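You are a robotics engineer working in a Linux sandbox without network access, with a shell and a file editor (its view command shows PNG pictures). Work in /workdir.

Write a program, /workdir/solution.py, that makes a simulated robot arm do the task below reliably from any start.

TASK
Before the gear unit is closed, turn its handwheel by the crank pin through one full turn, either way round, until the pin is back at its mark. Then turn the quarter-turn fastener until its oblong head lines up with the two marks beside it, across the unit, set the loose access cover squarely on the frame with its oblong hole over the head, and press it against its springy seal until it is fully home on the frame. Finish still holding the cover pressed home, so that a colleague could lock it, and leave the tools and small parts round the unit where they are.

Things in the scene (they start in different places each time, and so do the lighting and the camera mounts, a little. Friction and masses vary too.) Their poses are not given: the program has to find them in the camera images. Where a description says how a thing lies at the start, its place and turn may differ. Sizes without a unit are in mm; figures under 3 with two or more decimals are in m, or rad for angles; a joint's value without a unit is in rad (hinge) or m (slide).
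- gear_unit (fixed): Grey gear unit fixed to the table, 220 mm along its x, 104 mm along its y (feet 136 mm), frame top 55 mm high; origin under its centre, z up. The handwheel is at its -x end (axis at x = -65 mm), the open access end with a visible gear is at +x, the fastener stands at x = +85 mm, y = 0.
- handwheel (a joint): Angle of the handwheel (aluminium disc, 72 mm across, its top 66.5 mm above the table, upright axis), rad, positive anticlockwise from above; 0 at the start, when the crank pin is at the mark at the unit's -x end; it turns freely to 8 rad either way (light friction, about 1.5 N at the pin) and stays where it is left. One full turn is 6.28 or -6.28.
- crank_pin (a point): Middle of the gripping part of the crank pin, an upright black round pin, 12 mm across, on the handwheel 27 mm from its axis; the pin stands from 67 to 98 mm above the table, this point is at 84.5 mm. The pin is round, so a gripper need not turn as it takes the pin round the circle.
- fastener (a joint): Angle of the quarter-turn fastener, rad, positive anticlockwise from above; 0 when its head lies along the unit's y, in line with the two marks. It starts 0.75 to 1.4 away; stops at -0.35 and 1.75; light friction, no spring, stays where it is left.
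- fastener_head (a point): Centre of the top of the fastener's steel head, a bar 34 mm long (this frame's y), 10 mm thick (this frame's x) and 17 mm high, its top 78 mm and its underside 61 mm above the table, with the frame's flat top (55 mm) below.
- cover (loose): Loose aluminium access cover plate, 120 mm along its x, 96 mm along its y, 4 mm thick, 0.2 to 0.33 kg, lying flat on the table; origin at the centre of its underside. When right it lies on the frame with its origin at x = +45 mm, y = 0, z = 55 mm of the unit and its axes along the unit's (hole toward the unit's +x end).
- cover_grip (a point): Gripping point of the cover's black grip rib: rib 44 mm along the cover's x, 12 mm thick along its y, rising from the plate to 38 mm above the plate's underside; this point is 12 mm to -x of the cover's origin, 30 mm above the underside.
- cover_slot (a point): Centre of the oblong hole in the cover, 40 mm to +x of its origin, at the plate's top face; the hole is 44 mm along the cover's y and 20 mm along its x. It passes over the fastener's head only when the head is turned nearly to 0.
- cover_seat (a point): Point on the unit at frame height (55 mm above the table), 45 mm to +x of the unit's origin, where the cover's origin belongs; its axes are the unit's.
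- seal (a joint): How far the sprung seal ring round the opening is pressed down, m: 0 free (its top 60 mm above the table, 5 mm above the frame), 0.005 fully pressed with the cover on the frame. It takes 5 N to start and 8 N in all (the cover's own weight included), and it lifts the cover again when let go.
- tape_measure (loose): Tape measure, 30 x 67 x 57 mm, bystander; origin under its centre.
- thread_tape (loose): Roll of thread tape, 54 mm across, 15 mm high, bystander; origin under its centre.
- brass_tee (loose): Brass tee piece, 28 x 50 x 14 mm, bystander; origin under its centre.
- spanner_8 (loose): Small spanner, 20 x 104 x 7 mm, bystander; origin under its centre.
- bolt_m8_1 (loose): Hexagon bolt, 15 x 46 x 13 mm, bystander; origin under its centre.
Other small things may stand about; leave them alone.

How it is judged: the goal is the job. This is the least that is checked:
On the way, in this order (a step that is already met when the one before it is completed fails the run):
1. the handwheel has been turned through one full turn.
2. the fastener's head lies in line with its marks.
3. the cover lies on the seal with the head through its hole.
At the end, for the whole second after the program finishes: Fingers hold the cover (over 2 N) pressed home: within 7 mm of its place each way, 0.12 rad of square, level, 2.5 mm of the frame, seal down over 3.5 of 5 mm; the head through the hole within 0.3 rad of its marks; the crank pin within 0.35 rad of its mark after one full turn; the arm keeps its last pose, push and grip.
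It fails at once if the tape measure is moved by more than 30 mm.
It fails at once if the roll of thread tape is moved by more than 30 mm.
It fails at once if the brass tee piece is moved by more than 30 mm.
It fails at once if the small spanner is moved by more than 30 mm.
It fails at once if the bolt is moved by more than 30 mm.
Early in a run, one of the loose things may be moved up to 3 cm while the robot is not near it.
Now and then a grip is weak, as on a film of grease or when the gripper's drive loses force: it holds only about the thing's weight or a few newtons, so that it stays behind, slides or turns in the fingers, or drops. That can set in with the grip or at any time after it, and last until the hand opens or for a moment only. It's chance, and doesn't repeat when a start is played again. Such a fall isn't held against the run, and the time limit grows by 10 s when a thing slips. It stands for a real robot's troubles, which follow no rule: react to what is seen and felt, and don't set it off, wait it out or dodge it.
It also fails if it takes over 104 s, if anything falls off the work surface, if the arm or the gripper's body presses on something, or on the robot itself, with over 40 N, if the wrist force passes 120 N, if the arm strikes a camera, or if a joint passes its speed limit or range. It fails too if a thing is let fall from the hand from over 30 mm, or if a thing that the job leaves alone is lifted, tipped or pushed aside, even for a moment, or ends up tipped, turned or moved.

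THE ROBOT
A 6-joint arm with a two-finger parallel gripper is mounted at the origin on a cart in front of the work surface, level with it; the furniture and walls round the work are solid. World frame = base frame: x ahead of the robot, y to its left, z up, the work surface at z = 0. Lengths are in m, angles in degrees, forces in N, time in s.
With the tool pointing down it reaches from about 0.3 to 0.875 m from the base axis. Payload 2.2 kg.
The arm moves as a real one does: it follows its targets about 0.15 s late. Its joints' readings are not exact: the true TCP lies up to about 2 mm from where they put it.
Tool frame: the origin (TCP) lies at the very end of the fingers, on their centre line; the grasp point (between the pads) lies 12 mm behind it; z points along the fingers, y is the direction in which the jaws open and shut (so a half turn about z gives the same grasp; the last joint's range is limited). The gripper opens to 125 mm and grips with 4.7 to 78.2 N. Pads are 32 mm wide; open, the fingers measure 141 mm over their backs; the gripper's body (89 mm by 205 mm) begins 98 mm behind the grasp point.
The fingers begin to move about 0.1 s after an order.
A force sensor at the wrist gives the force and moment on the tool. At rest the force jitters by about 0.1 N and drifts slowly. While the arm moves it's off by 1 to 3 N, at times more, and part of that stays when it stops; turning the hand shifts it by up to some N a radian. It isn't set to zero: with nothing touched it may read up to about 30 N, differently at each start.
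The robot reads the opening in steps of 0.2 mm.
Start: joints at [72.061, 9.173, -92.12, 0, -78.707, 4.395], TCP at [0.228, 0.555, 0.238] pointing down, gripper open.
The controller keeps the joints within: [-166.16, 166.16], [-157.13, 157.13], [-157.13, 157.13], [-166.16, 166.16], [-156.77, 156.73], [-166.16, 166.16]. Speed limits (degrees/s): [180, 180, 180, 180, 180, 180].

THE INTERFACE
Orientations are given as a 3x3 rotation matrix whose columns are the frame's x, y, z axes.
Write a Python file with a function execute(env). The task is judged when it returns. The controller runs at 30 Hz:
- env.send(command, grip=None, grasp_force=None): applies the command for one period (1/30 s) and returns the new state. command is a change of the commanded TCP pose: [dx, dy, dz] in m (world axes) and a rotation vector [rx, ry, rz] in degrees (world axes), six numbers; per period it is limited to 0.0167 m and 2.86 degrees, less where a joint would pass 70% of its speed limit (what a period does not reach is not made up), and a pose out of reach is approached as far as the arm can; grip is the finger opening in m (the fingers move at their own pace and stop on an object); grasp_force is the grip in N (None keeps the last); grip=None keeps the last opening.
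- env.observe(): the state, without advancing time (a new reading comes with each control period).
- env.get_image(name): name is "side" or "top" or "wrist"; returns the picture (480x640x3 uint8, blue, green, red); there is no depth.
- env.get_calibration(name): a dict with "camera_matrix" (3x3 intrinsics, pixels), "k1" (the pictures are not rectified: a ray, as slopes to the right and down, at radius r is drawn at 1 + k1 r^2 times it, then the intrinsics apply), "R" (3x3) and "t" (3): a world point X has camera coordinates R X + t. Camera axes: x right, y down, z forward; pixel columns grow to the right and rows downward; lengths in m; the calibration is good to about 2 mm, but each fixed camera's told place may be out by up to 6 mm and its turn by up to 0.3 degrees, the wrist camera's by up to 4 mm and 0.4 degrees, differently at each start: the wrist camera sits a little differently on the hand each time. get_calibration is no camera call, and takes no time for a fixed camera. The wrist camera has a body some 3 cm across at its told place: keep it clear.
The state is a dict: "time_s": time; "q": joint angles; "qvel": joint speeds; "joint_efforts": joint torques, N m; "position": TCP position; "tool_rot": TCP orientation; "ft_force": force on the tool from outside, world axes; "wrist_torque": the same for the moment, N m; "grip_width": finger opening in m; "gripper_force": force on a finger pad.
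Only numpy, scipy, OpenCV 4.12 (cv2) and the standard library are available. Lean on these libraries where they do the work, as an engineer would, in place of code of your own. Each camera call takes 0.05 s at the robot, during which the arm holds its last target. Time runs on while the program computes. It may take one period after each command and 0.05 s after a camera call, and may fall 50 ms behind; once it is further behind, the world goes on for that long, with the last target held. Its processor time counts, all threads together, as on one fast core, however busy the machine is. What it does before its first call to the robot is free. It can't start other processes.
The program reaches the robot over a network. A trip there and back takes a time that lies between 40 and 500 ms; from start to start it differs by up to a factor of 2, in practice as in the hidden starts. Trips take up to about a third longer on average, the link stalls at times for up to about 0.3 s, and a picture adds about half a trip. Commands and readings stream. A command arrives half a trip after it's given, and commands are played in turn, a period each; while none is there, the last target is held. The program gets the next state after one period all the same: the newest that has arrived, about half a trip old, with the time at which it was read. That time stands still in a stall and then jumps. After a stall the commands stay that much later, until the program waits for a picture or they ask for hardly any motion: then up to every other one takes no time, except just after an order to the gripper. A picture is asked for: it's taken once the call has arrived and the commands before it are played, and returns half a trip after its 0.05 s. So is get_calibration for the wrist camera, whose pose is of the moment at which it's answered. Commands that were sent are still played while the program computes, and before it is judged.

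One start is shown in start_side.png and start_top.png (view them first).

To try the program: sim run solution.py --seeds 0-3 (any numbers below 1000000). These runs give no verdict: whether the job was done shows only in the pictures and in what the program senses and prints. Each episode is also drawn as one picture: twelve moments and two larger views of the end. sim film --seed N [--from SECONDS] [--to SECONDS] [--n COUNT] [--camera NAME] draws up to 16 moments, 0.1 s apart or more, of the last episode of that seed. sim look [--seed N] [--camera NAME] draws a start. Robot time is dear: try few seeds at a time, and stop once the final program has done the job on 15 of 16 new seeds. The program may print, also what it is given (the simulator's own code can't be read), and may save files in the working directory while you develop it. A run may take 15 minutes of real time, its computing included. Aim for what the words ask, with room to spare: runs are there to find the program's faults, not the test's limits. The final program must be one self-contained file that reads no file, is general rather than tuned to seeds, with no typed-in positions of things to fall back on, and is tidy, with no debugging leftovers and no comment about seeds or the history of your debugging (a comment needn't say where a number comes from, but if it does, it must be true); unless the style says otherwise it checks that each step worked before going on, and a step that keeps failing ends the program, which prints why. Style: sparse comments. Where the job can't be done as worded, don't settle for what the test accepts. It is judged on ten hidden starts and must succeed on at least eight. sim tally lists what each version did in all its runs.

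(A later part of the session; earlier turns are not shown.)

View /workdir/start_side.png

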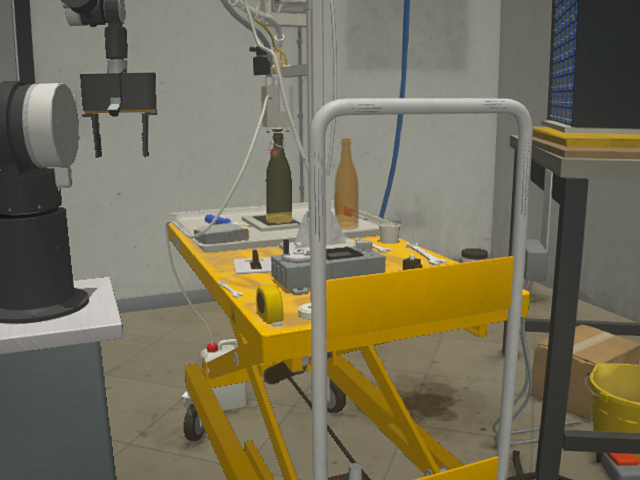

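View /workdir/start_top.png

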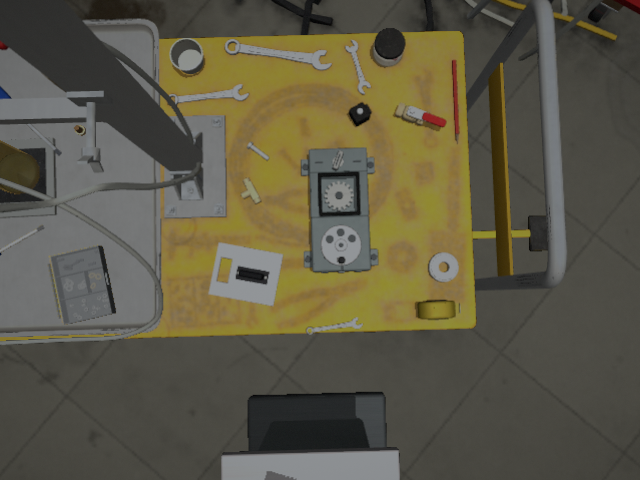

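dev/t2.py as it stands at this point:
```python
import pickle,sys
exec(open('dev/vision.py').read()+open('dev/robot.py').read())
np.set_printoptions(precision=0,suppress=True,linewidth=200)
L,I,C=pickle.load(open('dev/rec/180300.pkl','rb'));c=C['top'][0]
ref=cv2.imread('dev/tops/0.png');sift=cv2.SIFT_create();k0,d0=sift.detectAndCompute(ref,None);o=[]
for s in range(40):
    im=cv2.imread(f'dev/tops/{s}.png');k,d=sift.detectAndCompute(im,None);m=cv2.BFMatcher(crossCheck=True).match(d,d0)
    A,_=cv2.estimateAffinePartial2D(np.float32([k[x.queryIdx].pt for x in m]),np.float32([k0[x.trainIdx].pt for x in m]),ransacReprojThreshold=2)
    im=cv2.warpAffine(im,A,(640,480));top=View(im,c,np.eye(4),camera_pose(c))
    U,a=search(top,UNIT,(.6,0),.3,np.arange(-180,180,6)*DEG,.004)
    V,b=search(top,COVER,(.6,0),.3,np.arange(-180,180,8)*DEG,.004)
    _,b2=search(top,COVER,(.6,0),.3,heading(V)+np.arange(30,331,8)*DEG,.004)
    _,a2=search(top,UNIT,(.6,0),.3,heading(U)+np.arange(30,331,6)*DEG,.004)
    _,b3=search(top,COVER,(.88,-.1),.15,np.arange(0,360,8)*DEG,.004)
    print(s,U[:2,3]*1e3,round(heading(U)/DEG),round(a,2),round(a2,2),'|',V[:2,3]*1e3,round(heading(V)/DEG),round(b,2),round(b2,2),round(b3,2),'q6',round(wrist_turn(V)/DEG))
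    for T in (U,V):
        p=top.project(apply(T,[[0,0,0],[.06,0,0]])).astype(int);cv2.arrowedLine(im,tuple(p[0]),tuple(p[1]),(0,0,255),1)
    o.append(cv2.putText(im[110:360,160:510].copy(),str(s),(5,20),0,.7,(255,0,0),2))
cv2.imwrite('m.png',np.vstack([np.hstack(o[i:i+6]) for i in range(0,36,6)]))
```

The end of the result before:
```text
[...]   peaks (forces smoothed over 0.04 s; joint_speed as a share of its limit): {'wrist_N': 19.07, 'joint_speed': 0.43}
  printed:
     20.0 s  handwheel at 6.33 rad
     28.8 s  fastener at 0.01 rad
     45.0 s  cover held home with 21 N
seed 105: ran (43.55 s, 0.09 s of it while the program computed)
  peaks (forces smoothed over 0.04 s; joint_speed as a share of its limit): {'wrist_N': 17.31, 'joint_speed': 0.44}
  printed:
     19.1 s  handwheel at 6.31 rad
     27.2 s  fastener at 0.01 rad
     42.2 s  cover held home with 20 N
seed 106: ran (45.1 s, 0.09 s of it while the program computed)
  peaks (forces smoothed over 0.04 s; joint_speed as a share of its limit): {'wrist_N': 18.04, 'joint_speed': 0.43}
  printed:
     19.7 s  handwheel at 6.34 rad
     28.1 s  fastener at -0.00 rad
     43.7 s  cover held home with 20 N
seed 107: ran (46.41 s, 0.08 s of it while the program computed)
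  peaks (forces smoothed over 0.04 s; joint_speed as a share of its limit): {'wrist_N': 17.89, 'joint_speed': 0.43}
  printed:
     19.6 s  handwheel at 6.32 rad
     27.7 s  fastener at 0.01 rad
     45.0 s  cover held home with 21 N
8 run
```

```bash
cd /workdir; sim film --seed 102 --from 36 --to 60 --n 16 --camera wrist; sim run solution.py --seeds 108-115 | grep -v drawn; ls -t pics | head -20
```

```text
picture: /workdir/pics/part_1_102.png
seed 108: ran (44.01 s, 0.09 s of it while the program computed)
  peaks (forces smoothed over 0.04 s; joint_speed as a share of its limit): {'wrist_N': 17.84, 'joint_speed': 0.58}
  printed:
     19.1 s  handwheel at 6.33 rad
     27.2 s  fastener at 0.00 rad
     42.6 s  cover held home with 20 N
seed 109: ran (48.68 s, 0.09 s of it while the program computed)
  peaks (forces smoothed over 0.04 s; joint_speed as a share of its limit): {'wrist_N': 18.08, 'joint_speed': 0.43}
  printed:
     19.7 s  handwheel at 6.34 rad
     28.0 s  fastener at -0.01 rad
     47.3 s  cover held home with 20 N
seed 110: ran (43.92 s, 0.09 s of it while the program computed)
  peaks (forces smoothed over 0.04 s; joint_speed as a share of its limit): {'wrist_N': 18.99, 'joint_speed': 0.45}
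  printed:
     18.3 s  handwheel at 6.40 rad
     26.6 s  fastener at -0.00 rad
     42.5 s  cover held home with 21 N
seed 111: ran (54.12 s, 0.09 s of it while the program computed)
  peaks (forces smoothed over 0.04 s; joint_speed as a share of its limit): {'wrist_N': 27.69, 'joint_speed': 0.47}
  printed:
     19.2 s  handwheel at 6.32 rad
     27.1 s  fastener at 0.01 rad
     33.9 s  the cover slipped on lifting
     52.7 s  cover held home with 20 N
seed 112: ran (52.91 s, 0.08 s of it while the program computed)
  peaks (forces smoothed over 0.04 s; joint_speed as a share of its limit): {'wrist_N': 14.96, 'joint_speed': 0.44}
  printed:
     19.4 s  handwheel at 6.33 rad
     27.7 s  fastener at 0.00 rad
     40.5 s  the cover slipped on the way
     51.5 s  cover held home with 17 N
seed 113: ran (46.03 s, 0.08 s of it while the program computed)
  peaks (forces smoothed over 0.04 s; joint_speed as a share of its limit): {'wrist_N': 17.93, 'joint_speed': 0.43}
  printed:
     19.1 s  handwheel at 6.33 rad
     27.1 s  fastener at -0.01 rad
     44.6 s  cover held home with 20 N
seed 114: ran (56.98 s, 0.09 s of it while the program computed)
  peaks (forces smoothed over 0.04 s; joint_speed as a share of its limit): {'wrist_N': 19.76, 'joint_speed': 0.45}
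  printed:
     19.4 s  handwheel at 6.37 rad
     27.6 s  fastener at -0.00 rad
     35.1 s  the cover slipped on lifting
     55.6 s  cover held home with 22 N
seed 115: ran (46.47 s, 0.09 s of it while the program computed)
  peaks (forces smoothed over 0.04 s; joint_speed as a share of its limit): {'wrist_N': 19.01, 'joint_speed': 0.43}
  printed:
     19.9 s  handwheel at 6.32 rad
     28.1 s  fastener at 0.00 rad
     45.0 s  cover held home with 21 N
8 run
film_43_115.png
film_43_114.png
film_43_113.png
film_43_112.png
film_43_111.png
film_43_110.png
film_43_109.png
film_43_108.png
part_1_102.png
film_35_107.png
film_35_106.png
film_35_105.png
film_35_104.png
film_35_103.png
film_35_102.png
film_35_101.png
film_35_100.png
film_27_38.png
film_27_33.png
film_27_11.png
```

```bash
cd /workdir; python3 - <<'E'
import cv2,numpy as np,glob
o=[]
for s in range(100,116):
    im=cv2.imread(glob.glob(f'pics/film_*_{s}.png')[0]);w=im[675:,:600]
    o.append(cv2.putText(cv2.convertScaleAbs(w[60:360,100:500],alpha=1.3),str(s),(5,25),0,.8,(255,0,0),2))
cv2.imwrite('m.png',np.vstack([np.hstack(o[i:i+4]) for i in range(0,16,4)]))
E
sim film --seed 112 --from 1 --to 32 --n 2 --camera top;  sim film --seed 112 --from 37 --to 47 --n 12 --camera wrist
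```

View /workdir/m.png

View /workdir/pics/part_1_102.png

```text
picture: /workdir/pics/part_2_112.png
picture: /workdir/pics/part_3_112.png
```

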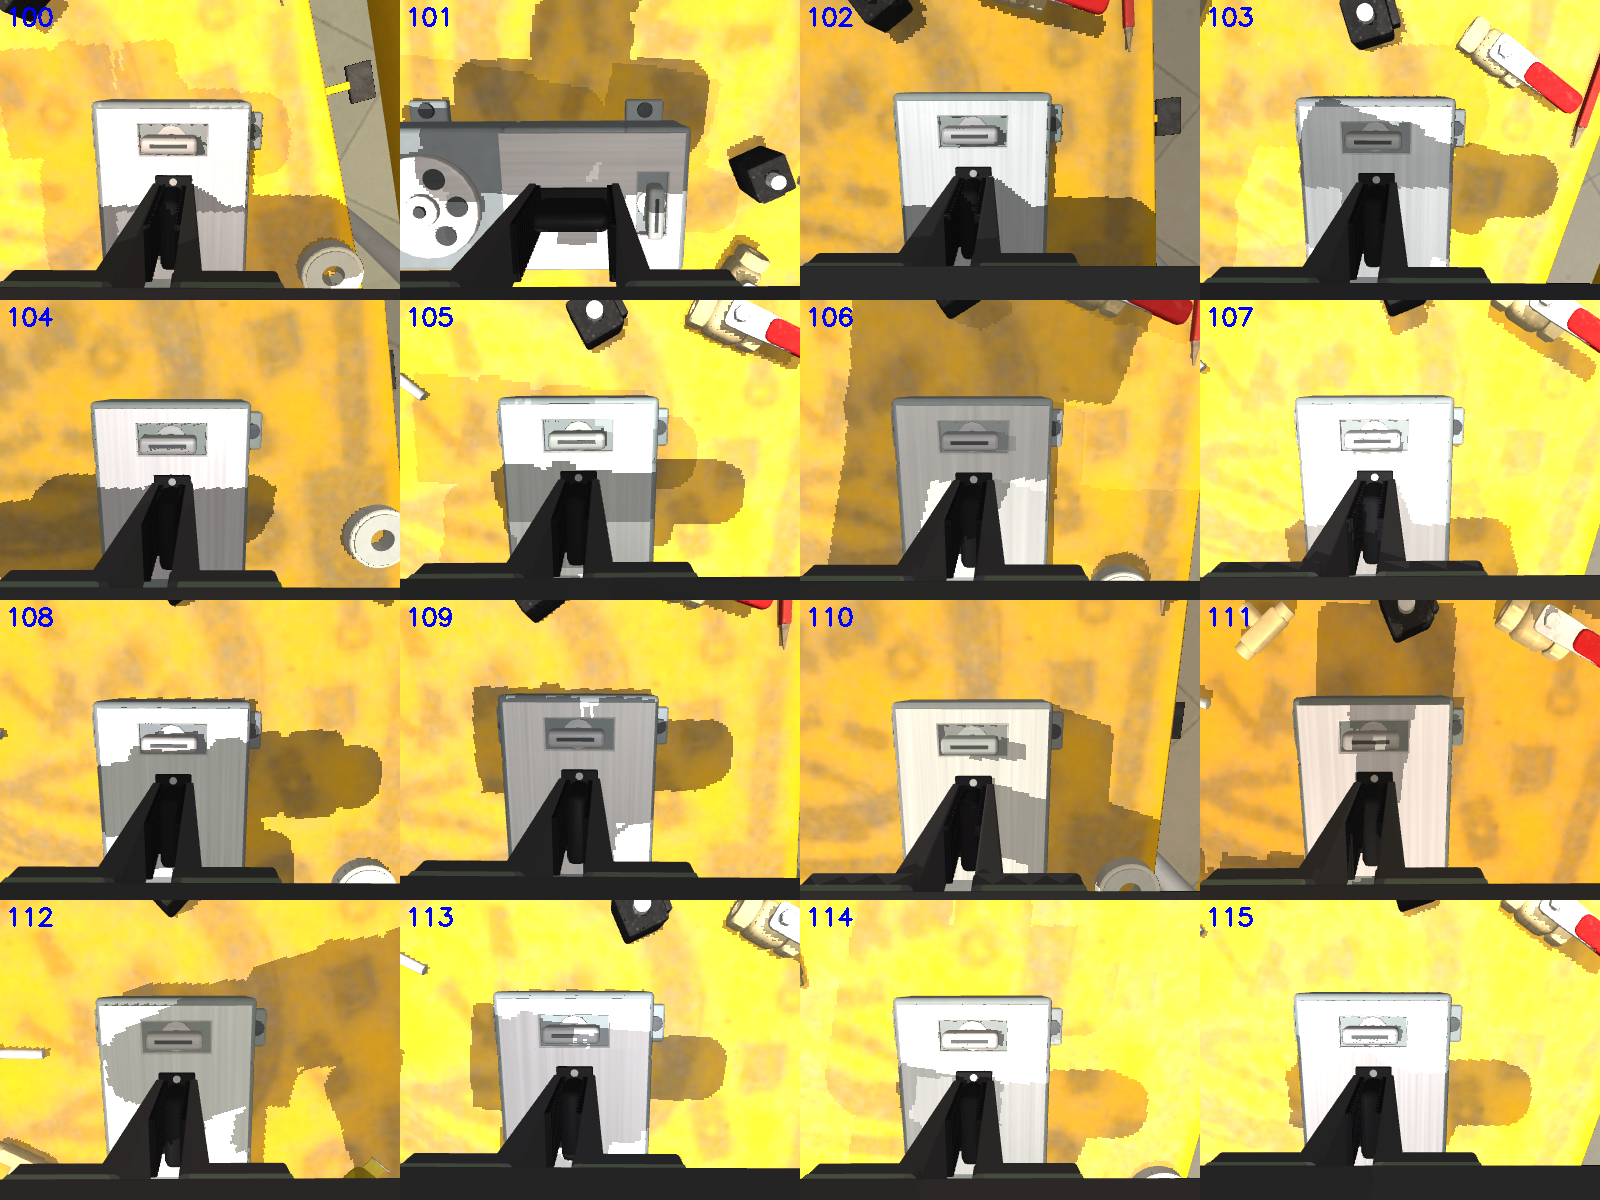

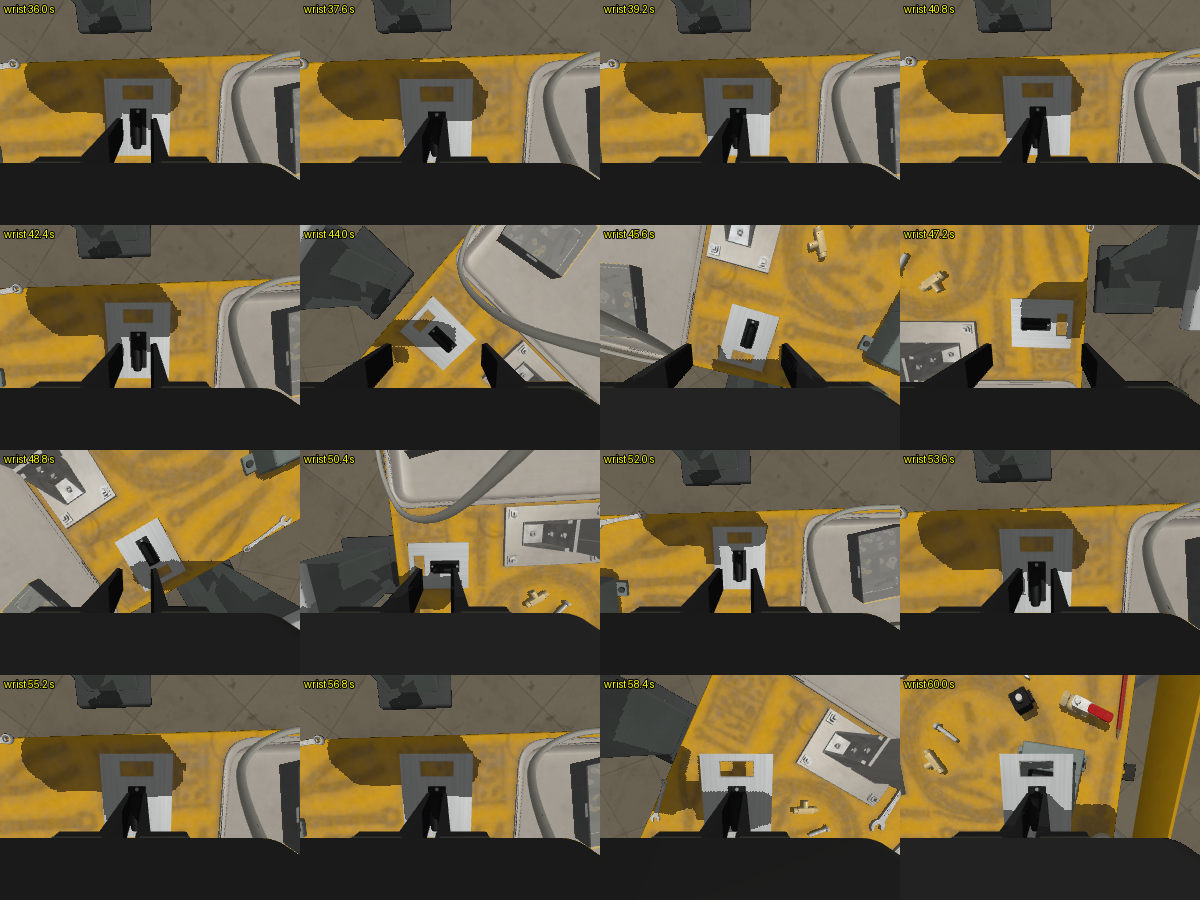

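```bash
cd /workdir; for s in $(seq 100 115); do f=$(sim look --seed $s --camera top | awk '{print $2}'); mv $f dev/tops/$s.png; done; python3 - <<'E'
import cv2,numpy as np,glob
o=[];sift=cv2.SIFT_create()
for s in range(100,116):
    e=cv2.imread(glob.glob(f'pics/film_*_{s}.png')[0])[675:,600:];a=cv2.imread(f'dev/tops/{s}.png')
    k,d=sift.detectAndCompute(e,None);k0,d0=sift.detectAndCompute(a,None);m=cv2.BFMatcher(crossCheck=True).match(d,d0)
    H,_=cv2.findHomography(np.float32([k[x.queryIdx].pt for x in m]),np.float32([k0[x.trainIdx].pt for x in m]),cv2.RANSAC,1.5)
    e=cv2.warpPerspective(e,H,(640,480));A,B=a[...,0].astype(float),e[...,0].astype(float);B*=A[:,:150].mean()/B[20:-20,20:150].mean()
    im=np.clip(np.dstack([B,B,A])*1.5,0,255).astype(np.uint8)[80:370,170:520]
    o.append(cv2.putText(cv2.resize(im,None,fx=1.5,fy=1.5),str(s),(5,25),0,.8,(0,255,255),2))
cv2.imwrite('m.png',np.vstack([np.hstack(o[i:i+4]) for i in range(0,16,4)]))
E
sim tally
```

View /workdir/m.png

View /workdir/pics/part_3_112.png

```text
version 1, dev/p0.py: 1 runs, on seeds 0; peak wrist force 1 N, highest fall 0 mm, largest shift of a thing to be left alone 0 mm
version 2, dev/p1.py: 1 runs, on seeds 0; peak wrist force 2 N, highest fall 0 mm, largest shift of a thing to be left alone 0 mm
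version 3, dev/exp.py: 1 runs, on seeds 0; peak wrist force 20 N, highest fall 0 mm, largest shift of a thing to be left alone 0 mm
version 4, dev/exp.py: 4 runs, on seeds 20-23; peak wrist force 40 N, highest fall 6 mm, largest shift of a thing to be left alone 0 mm
version 5, dev/exp.py: 4 runs, on seeds 20-23; peak wrist force 22 N, highest fall 0 mm, largest shift of a thing to be left alone 0 mm
version 6, dev/inj.py: 4 runs, on seeds 20-23; peak wrist force 24 N, highest fall 37 mm, largest shift of a thing to be left alone 0 mm
version 7, dev/exp.py: 6 runs, on seeds 6,11,15,25,29,34; peak wrist force 106 N, highest fall 0 mm, largest shift of a thing to be left alone 0 mm
version 8, dev/exp.py: 2 runs, on seeds 11,33; peak wrist force 55 N, highest fall 0 mm, largest shift of a thing to be left alone 0 mm
version 9, dev/pull.py: 1 runs, on seeds 11; peak wrist force 99 N, highest fall 0 mm, largest shift of a thing to be left alone 0 mm
version 10, dev/exp.py: 3 runs, on seeds 11,33,38; peak wrist force 70 N, highest fall 0 mm, largest shift of a thing to be left alone 0 mm
version 11, solution.py as it stands: 16 runs, on seeds 100-115; peak wrist force 28 N, highest fall 0 mm, largest shift of a thing to be left alone 0 mm
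```

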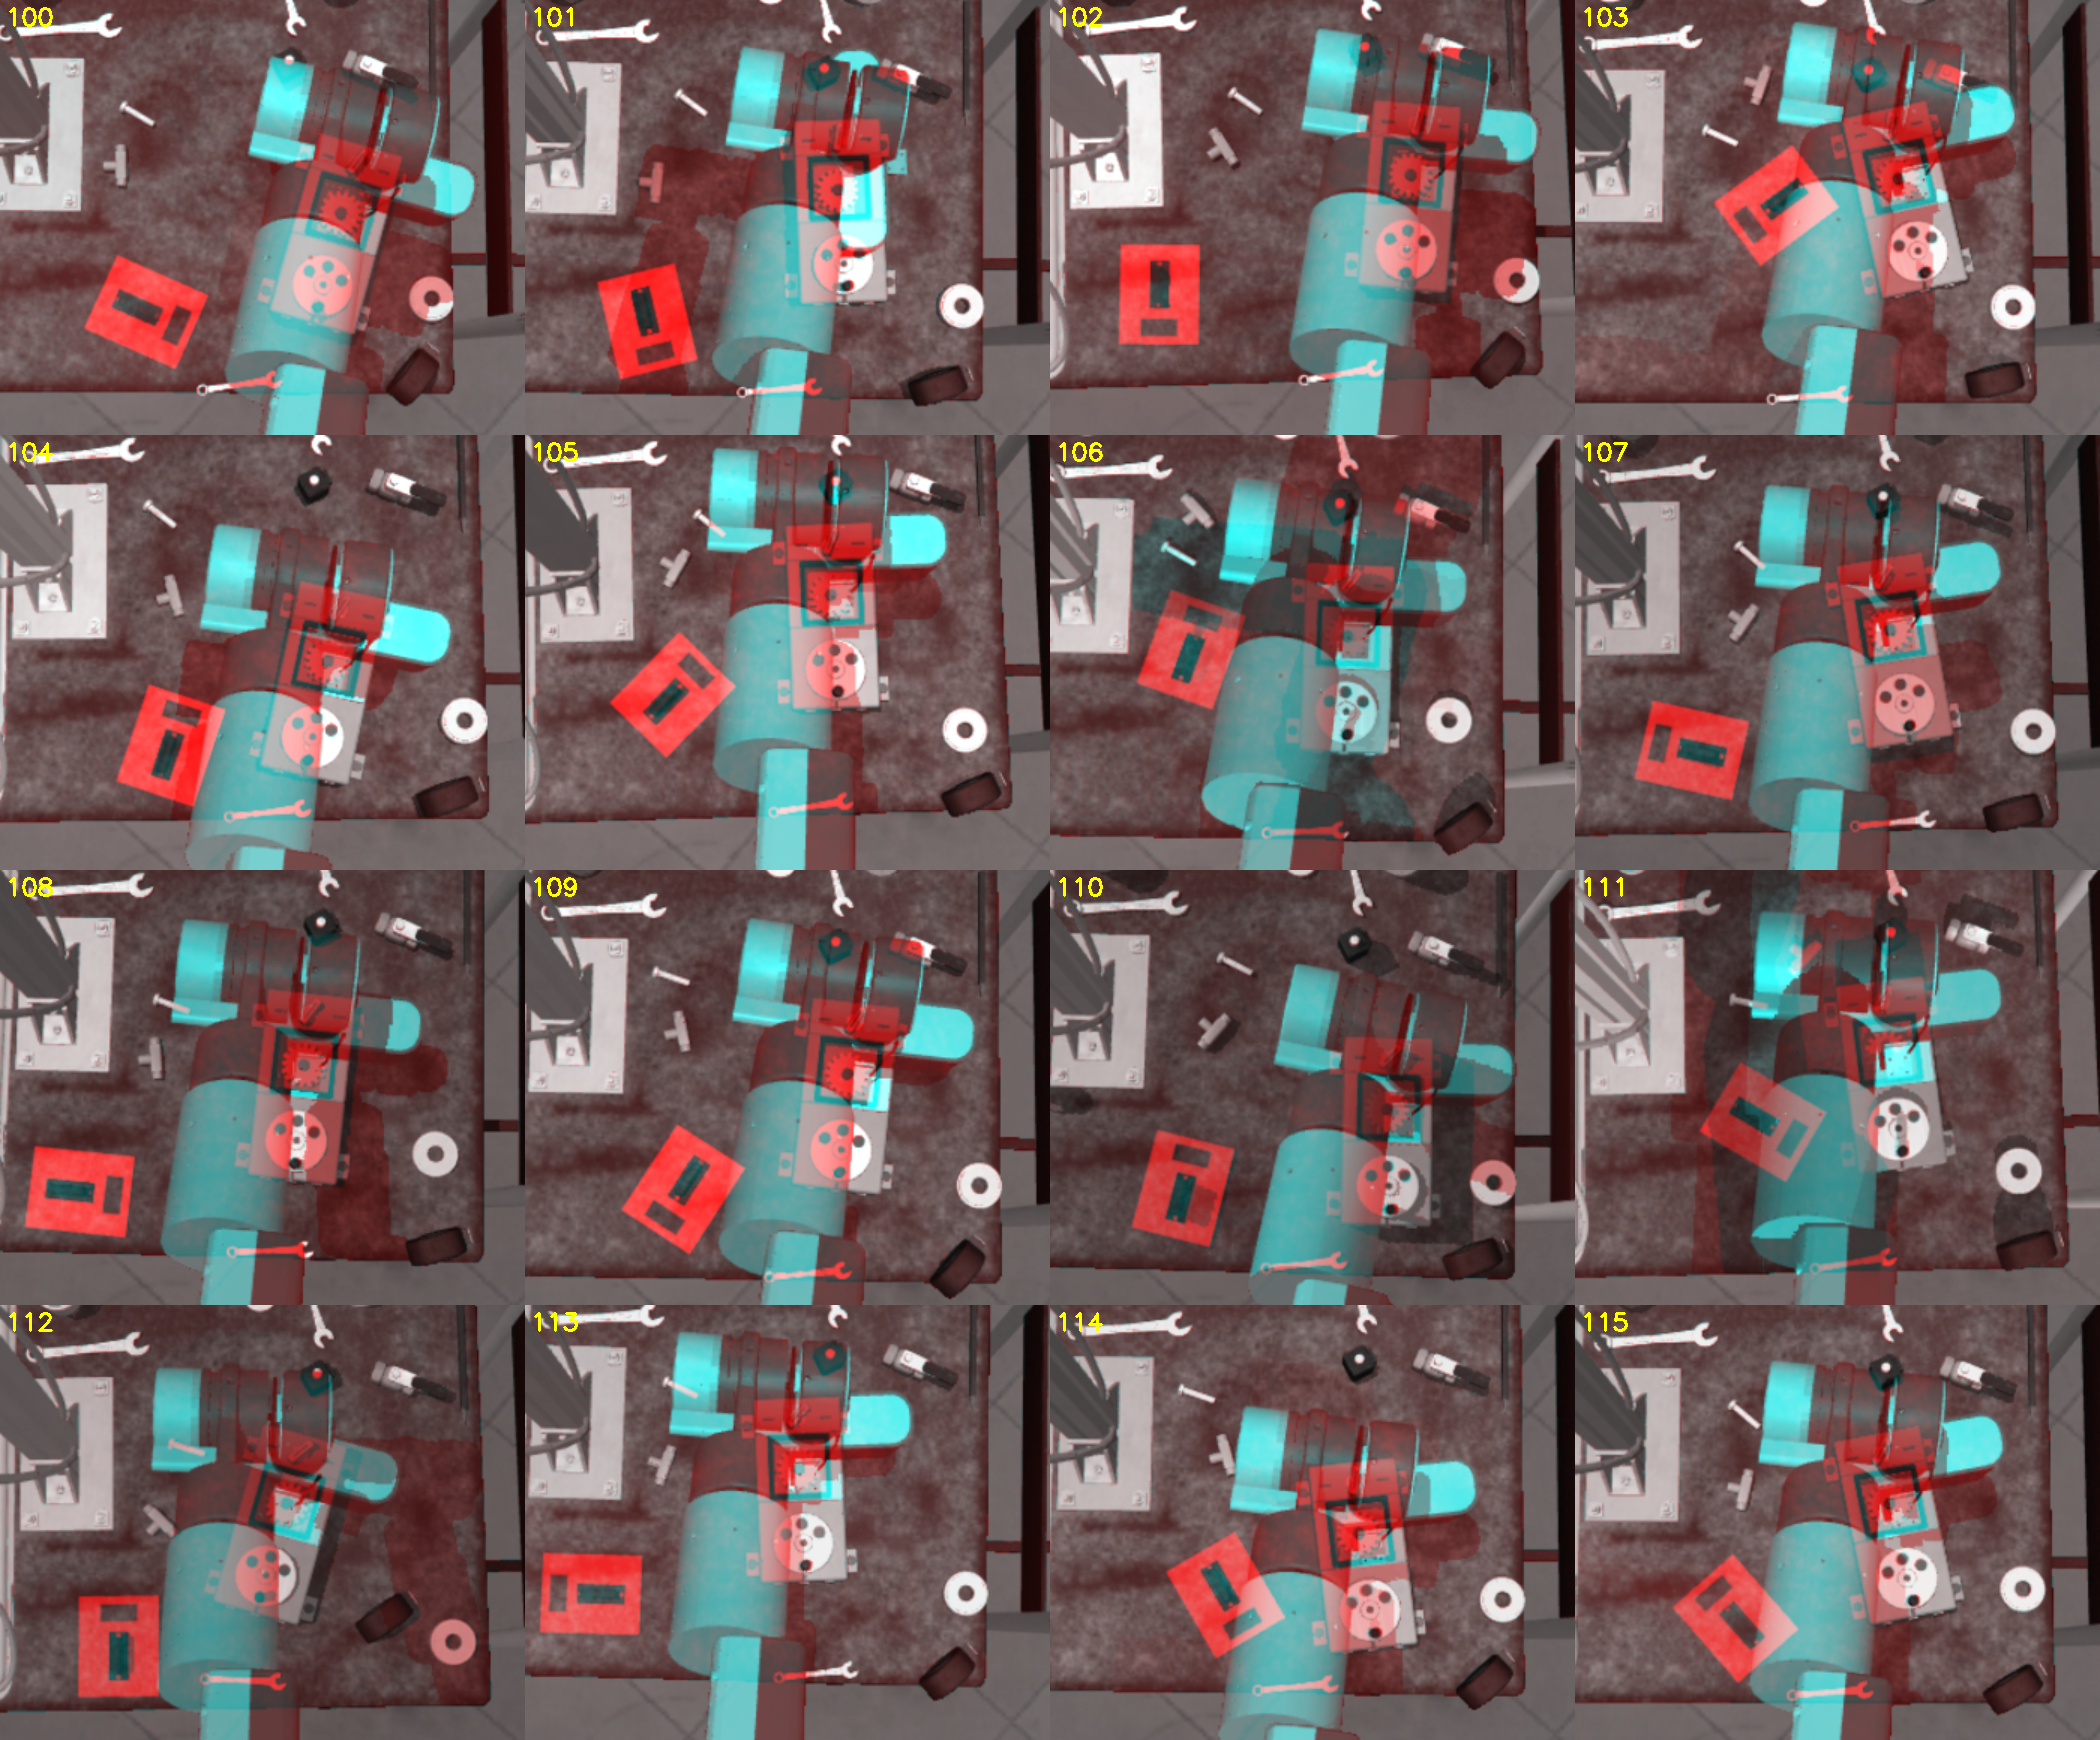

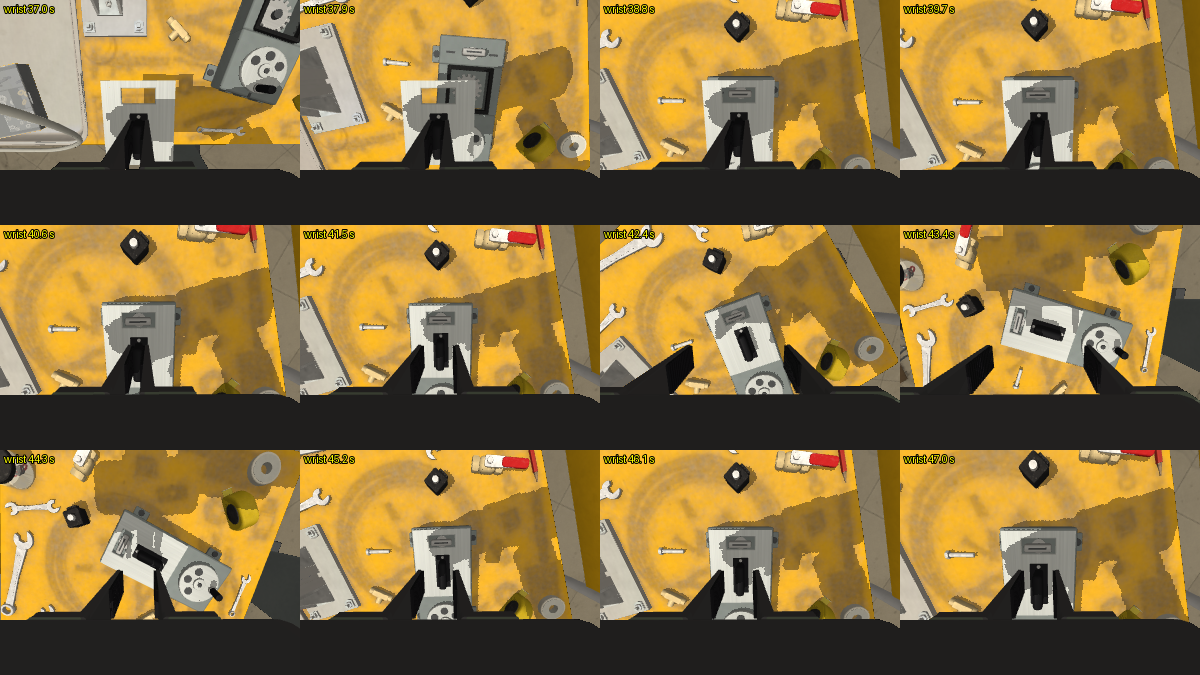

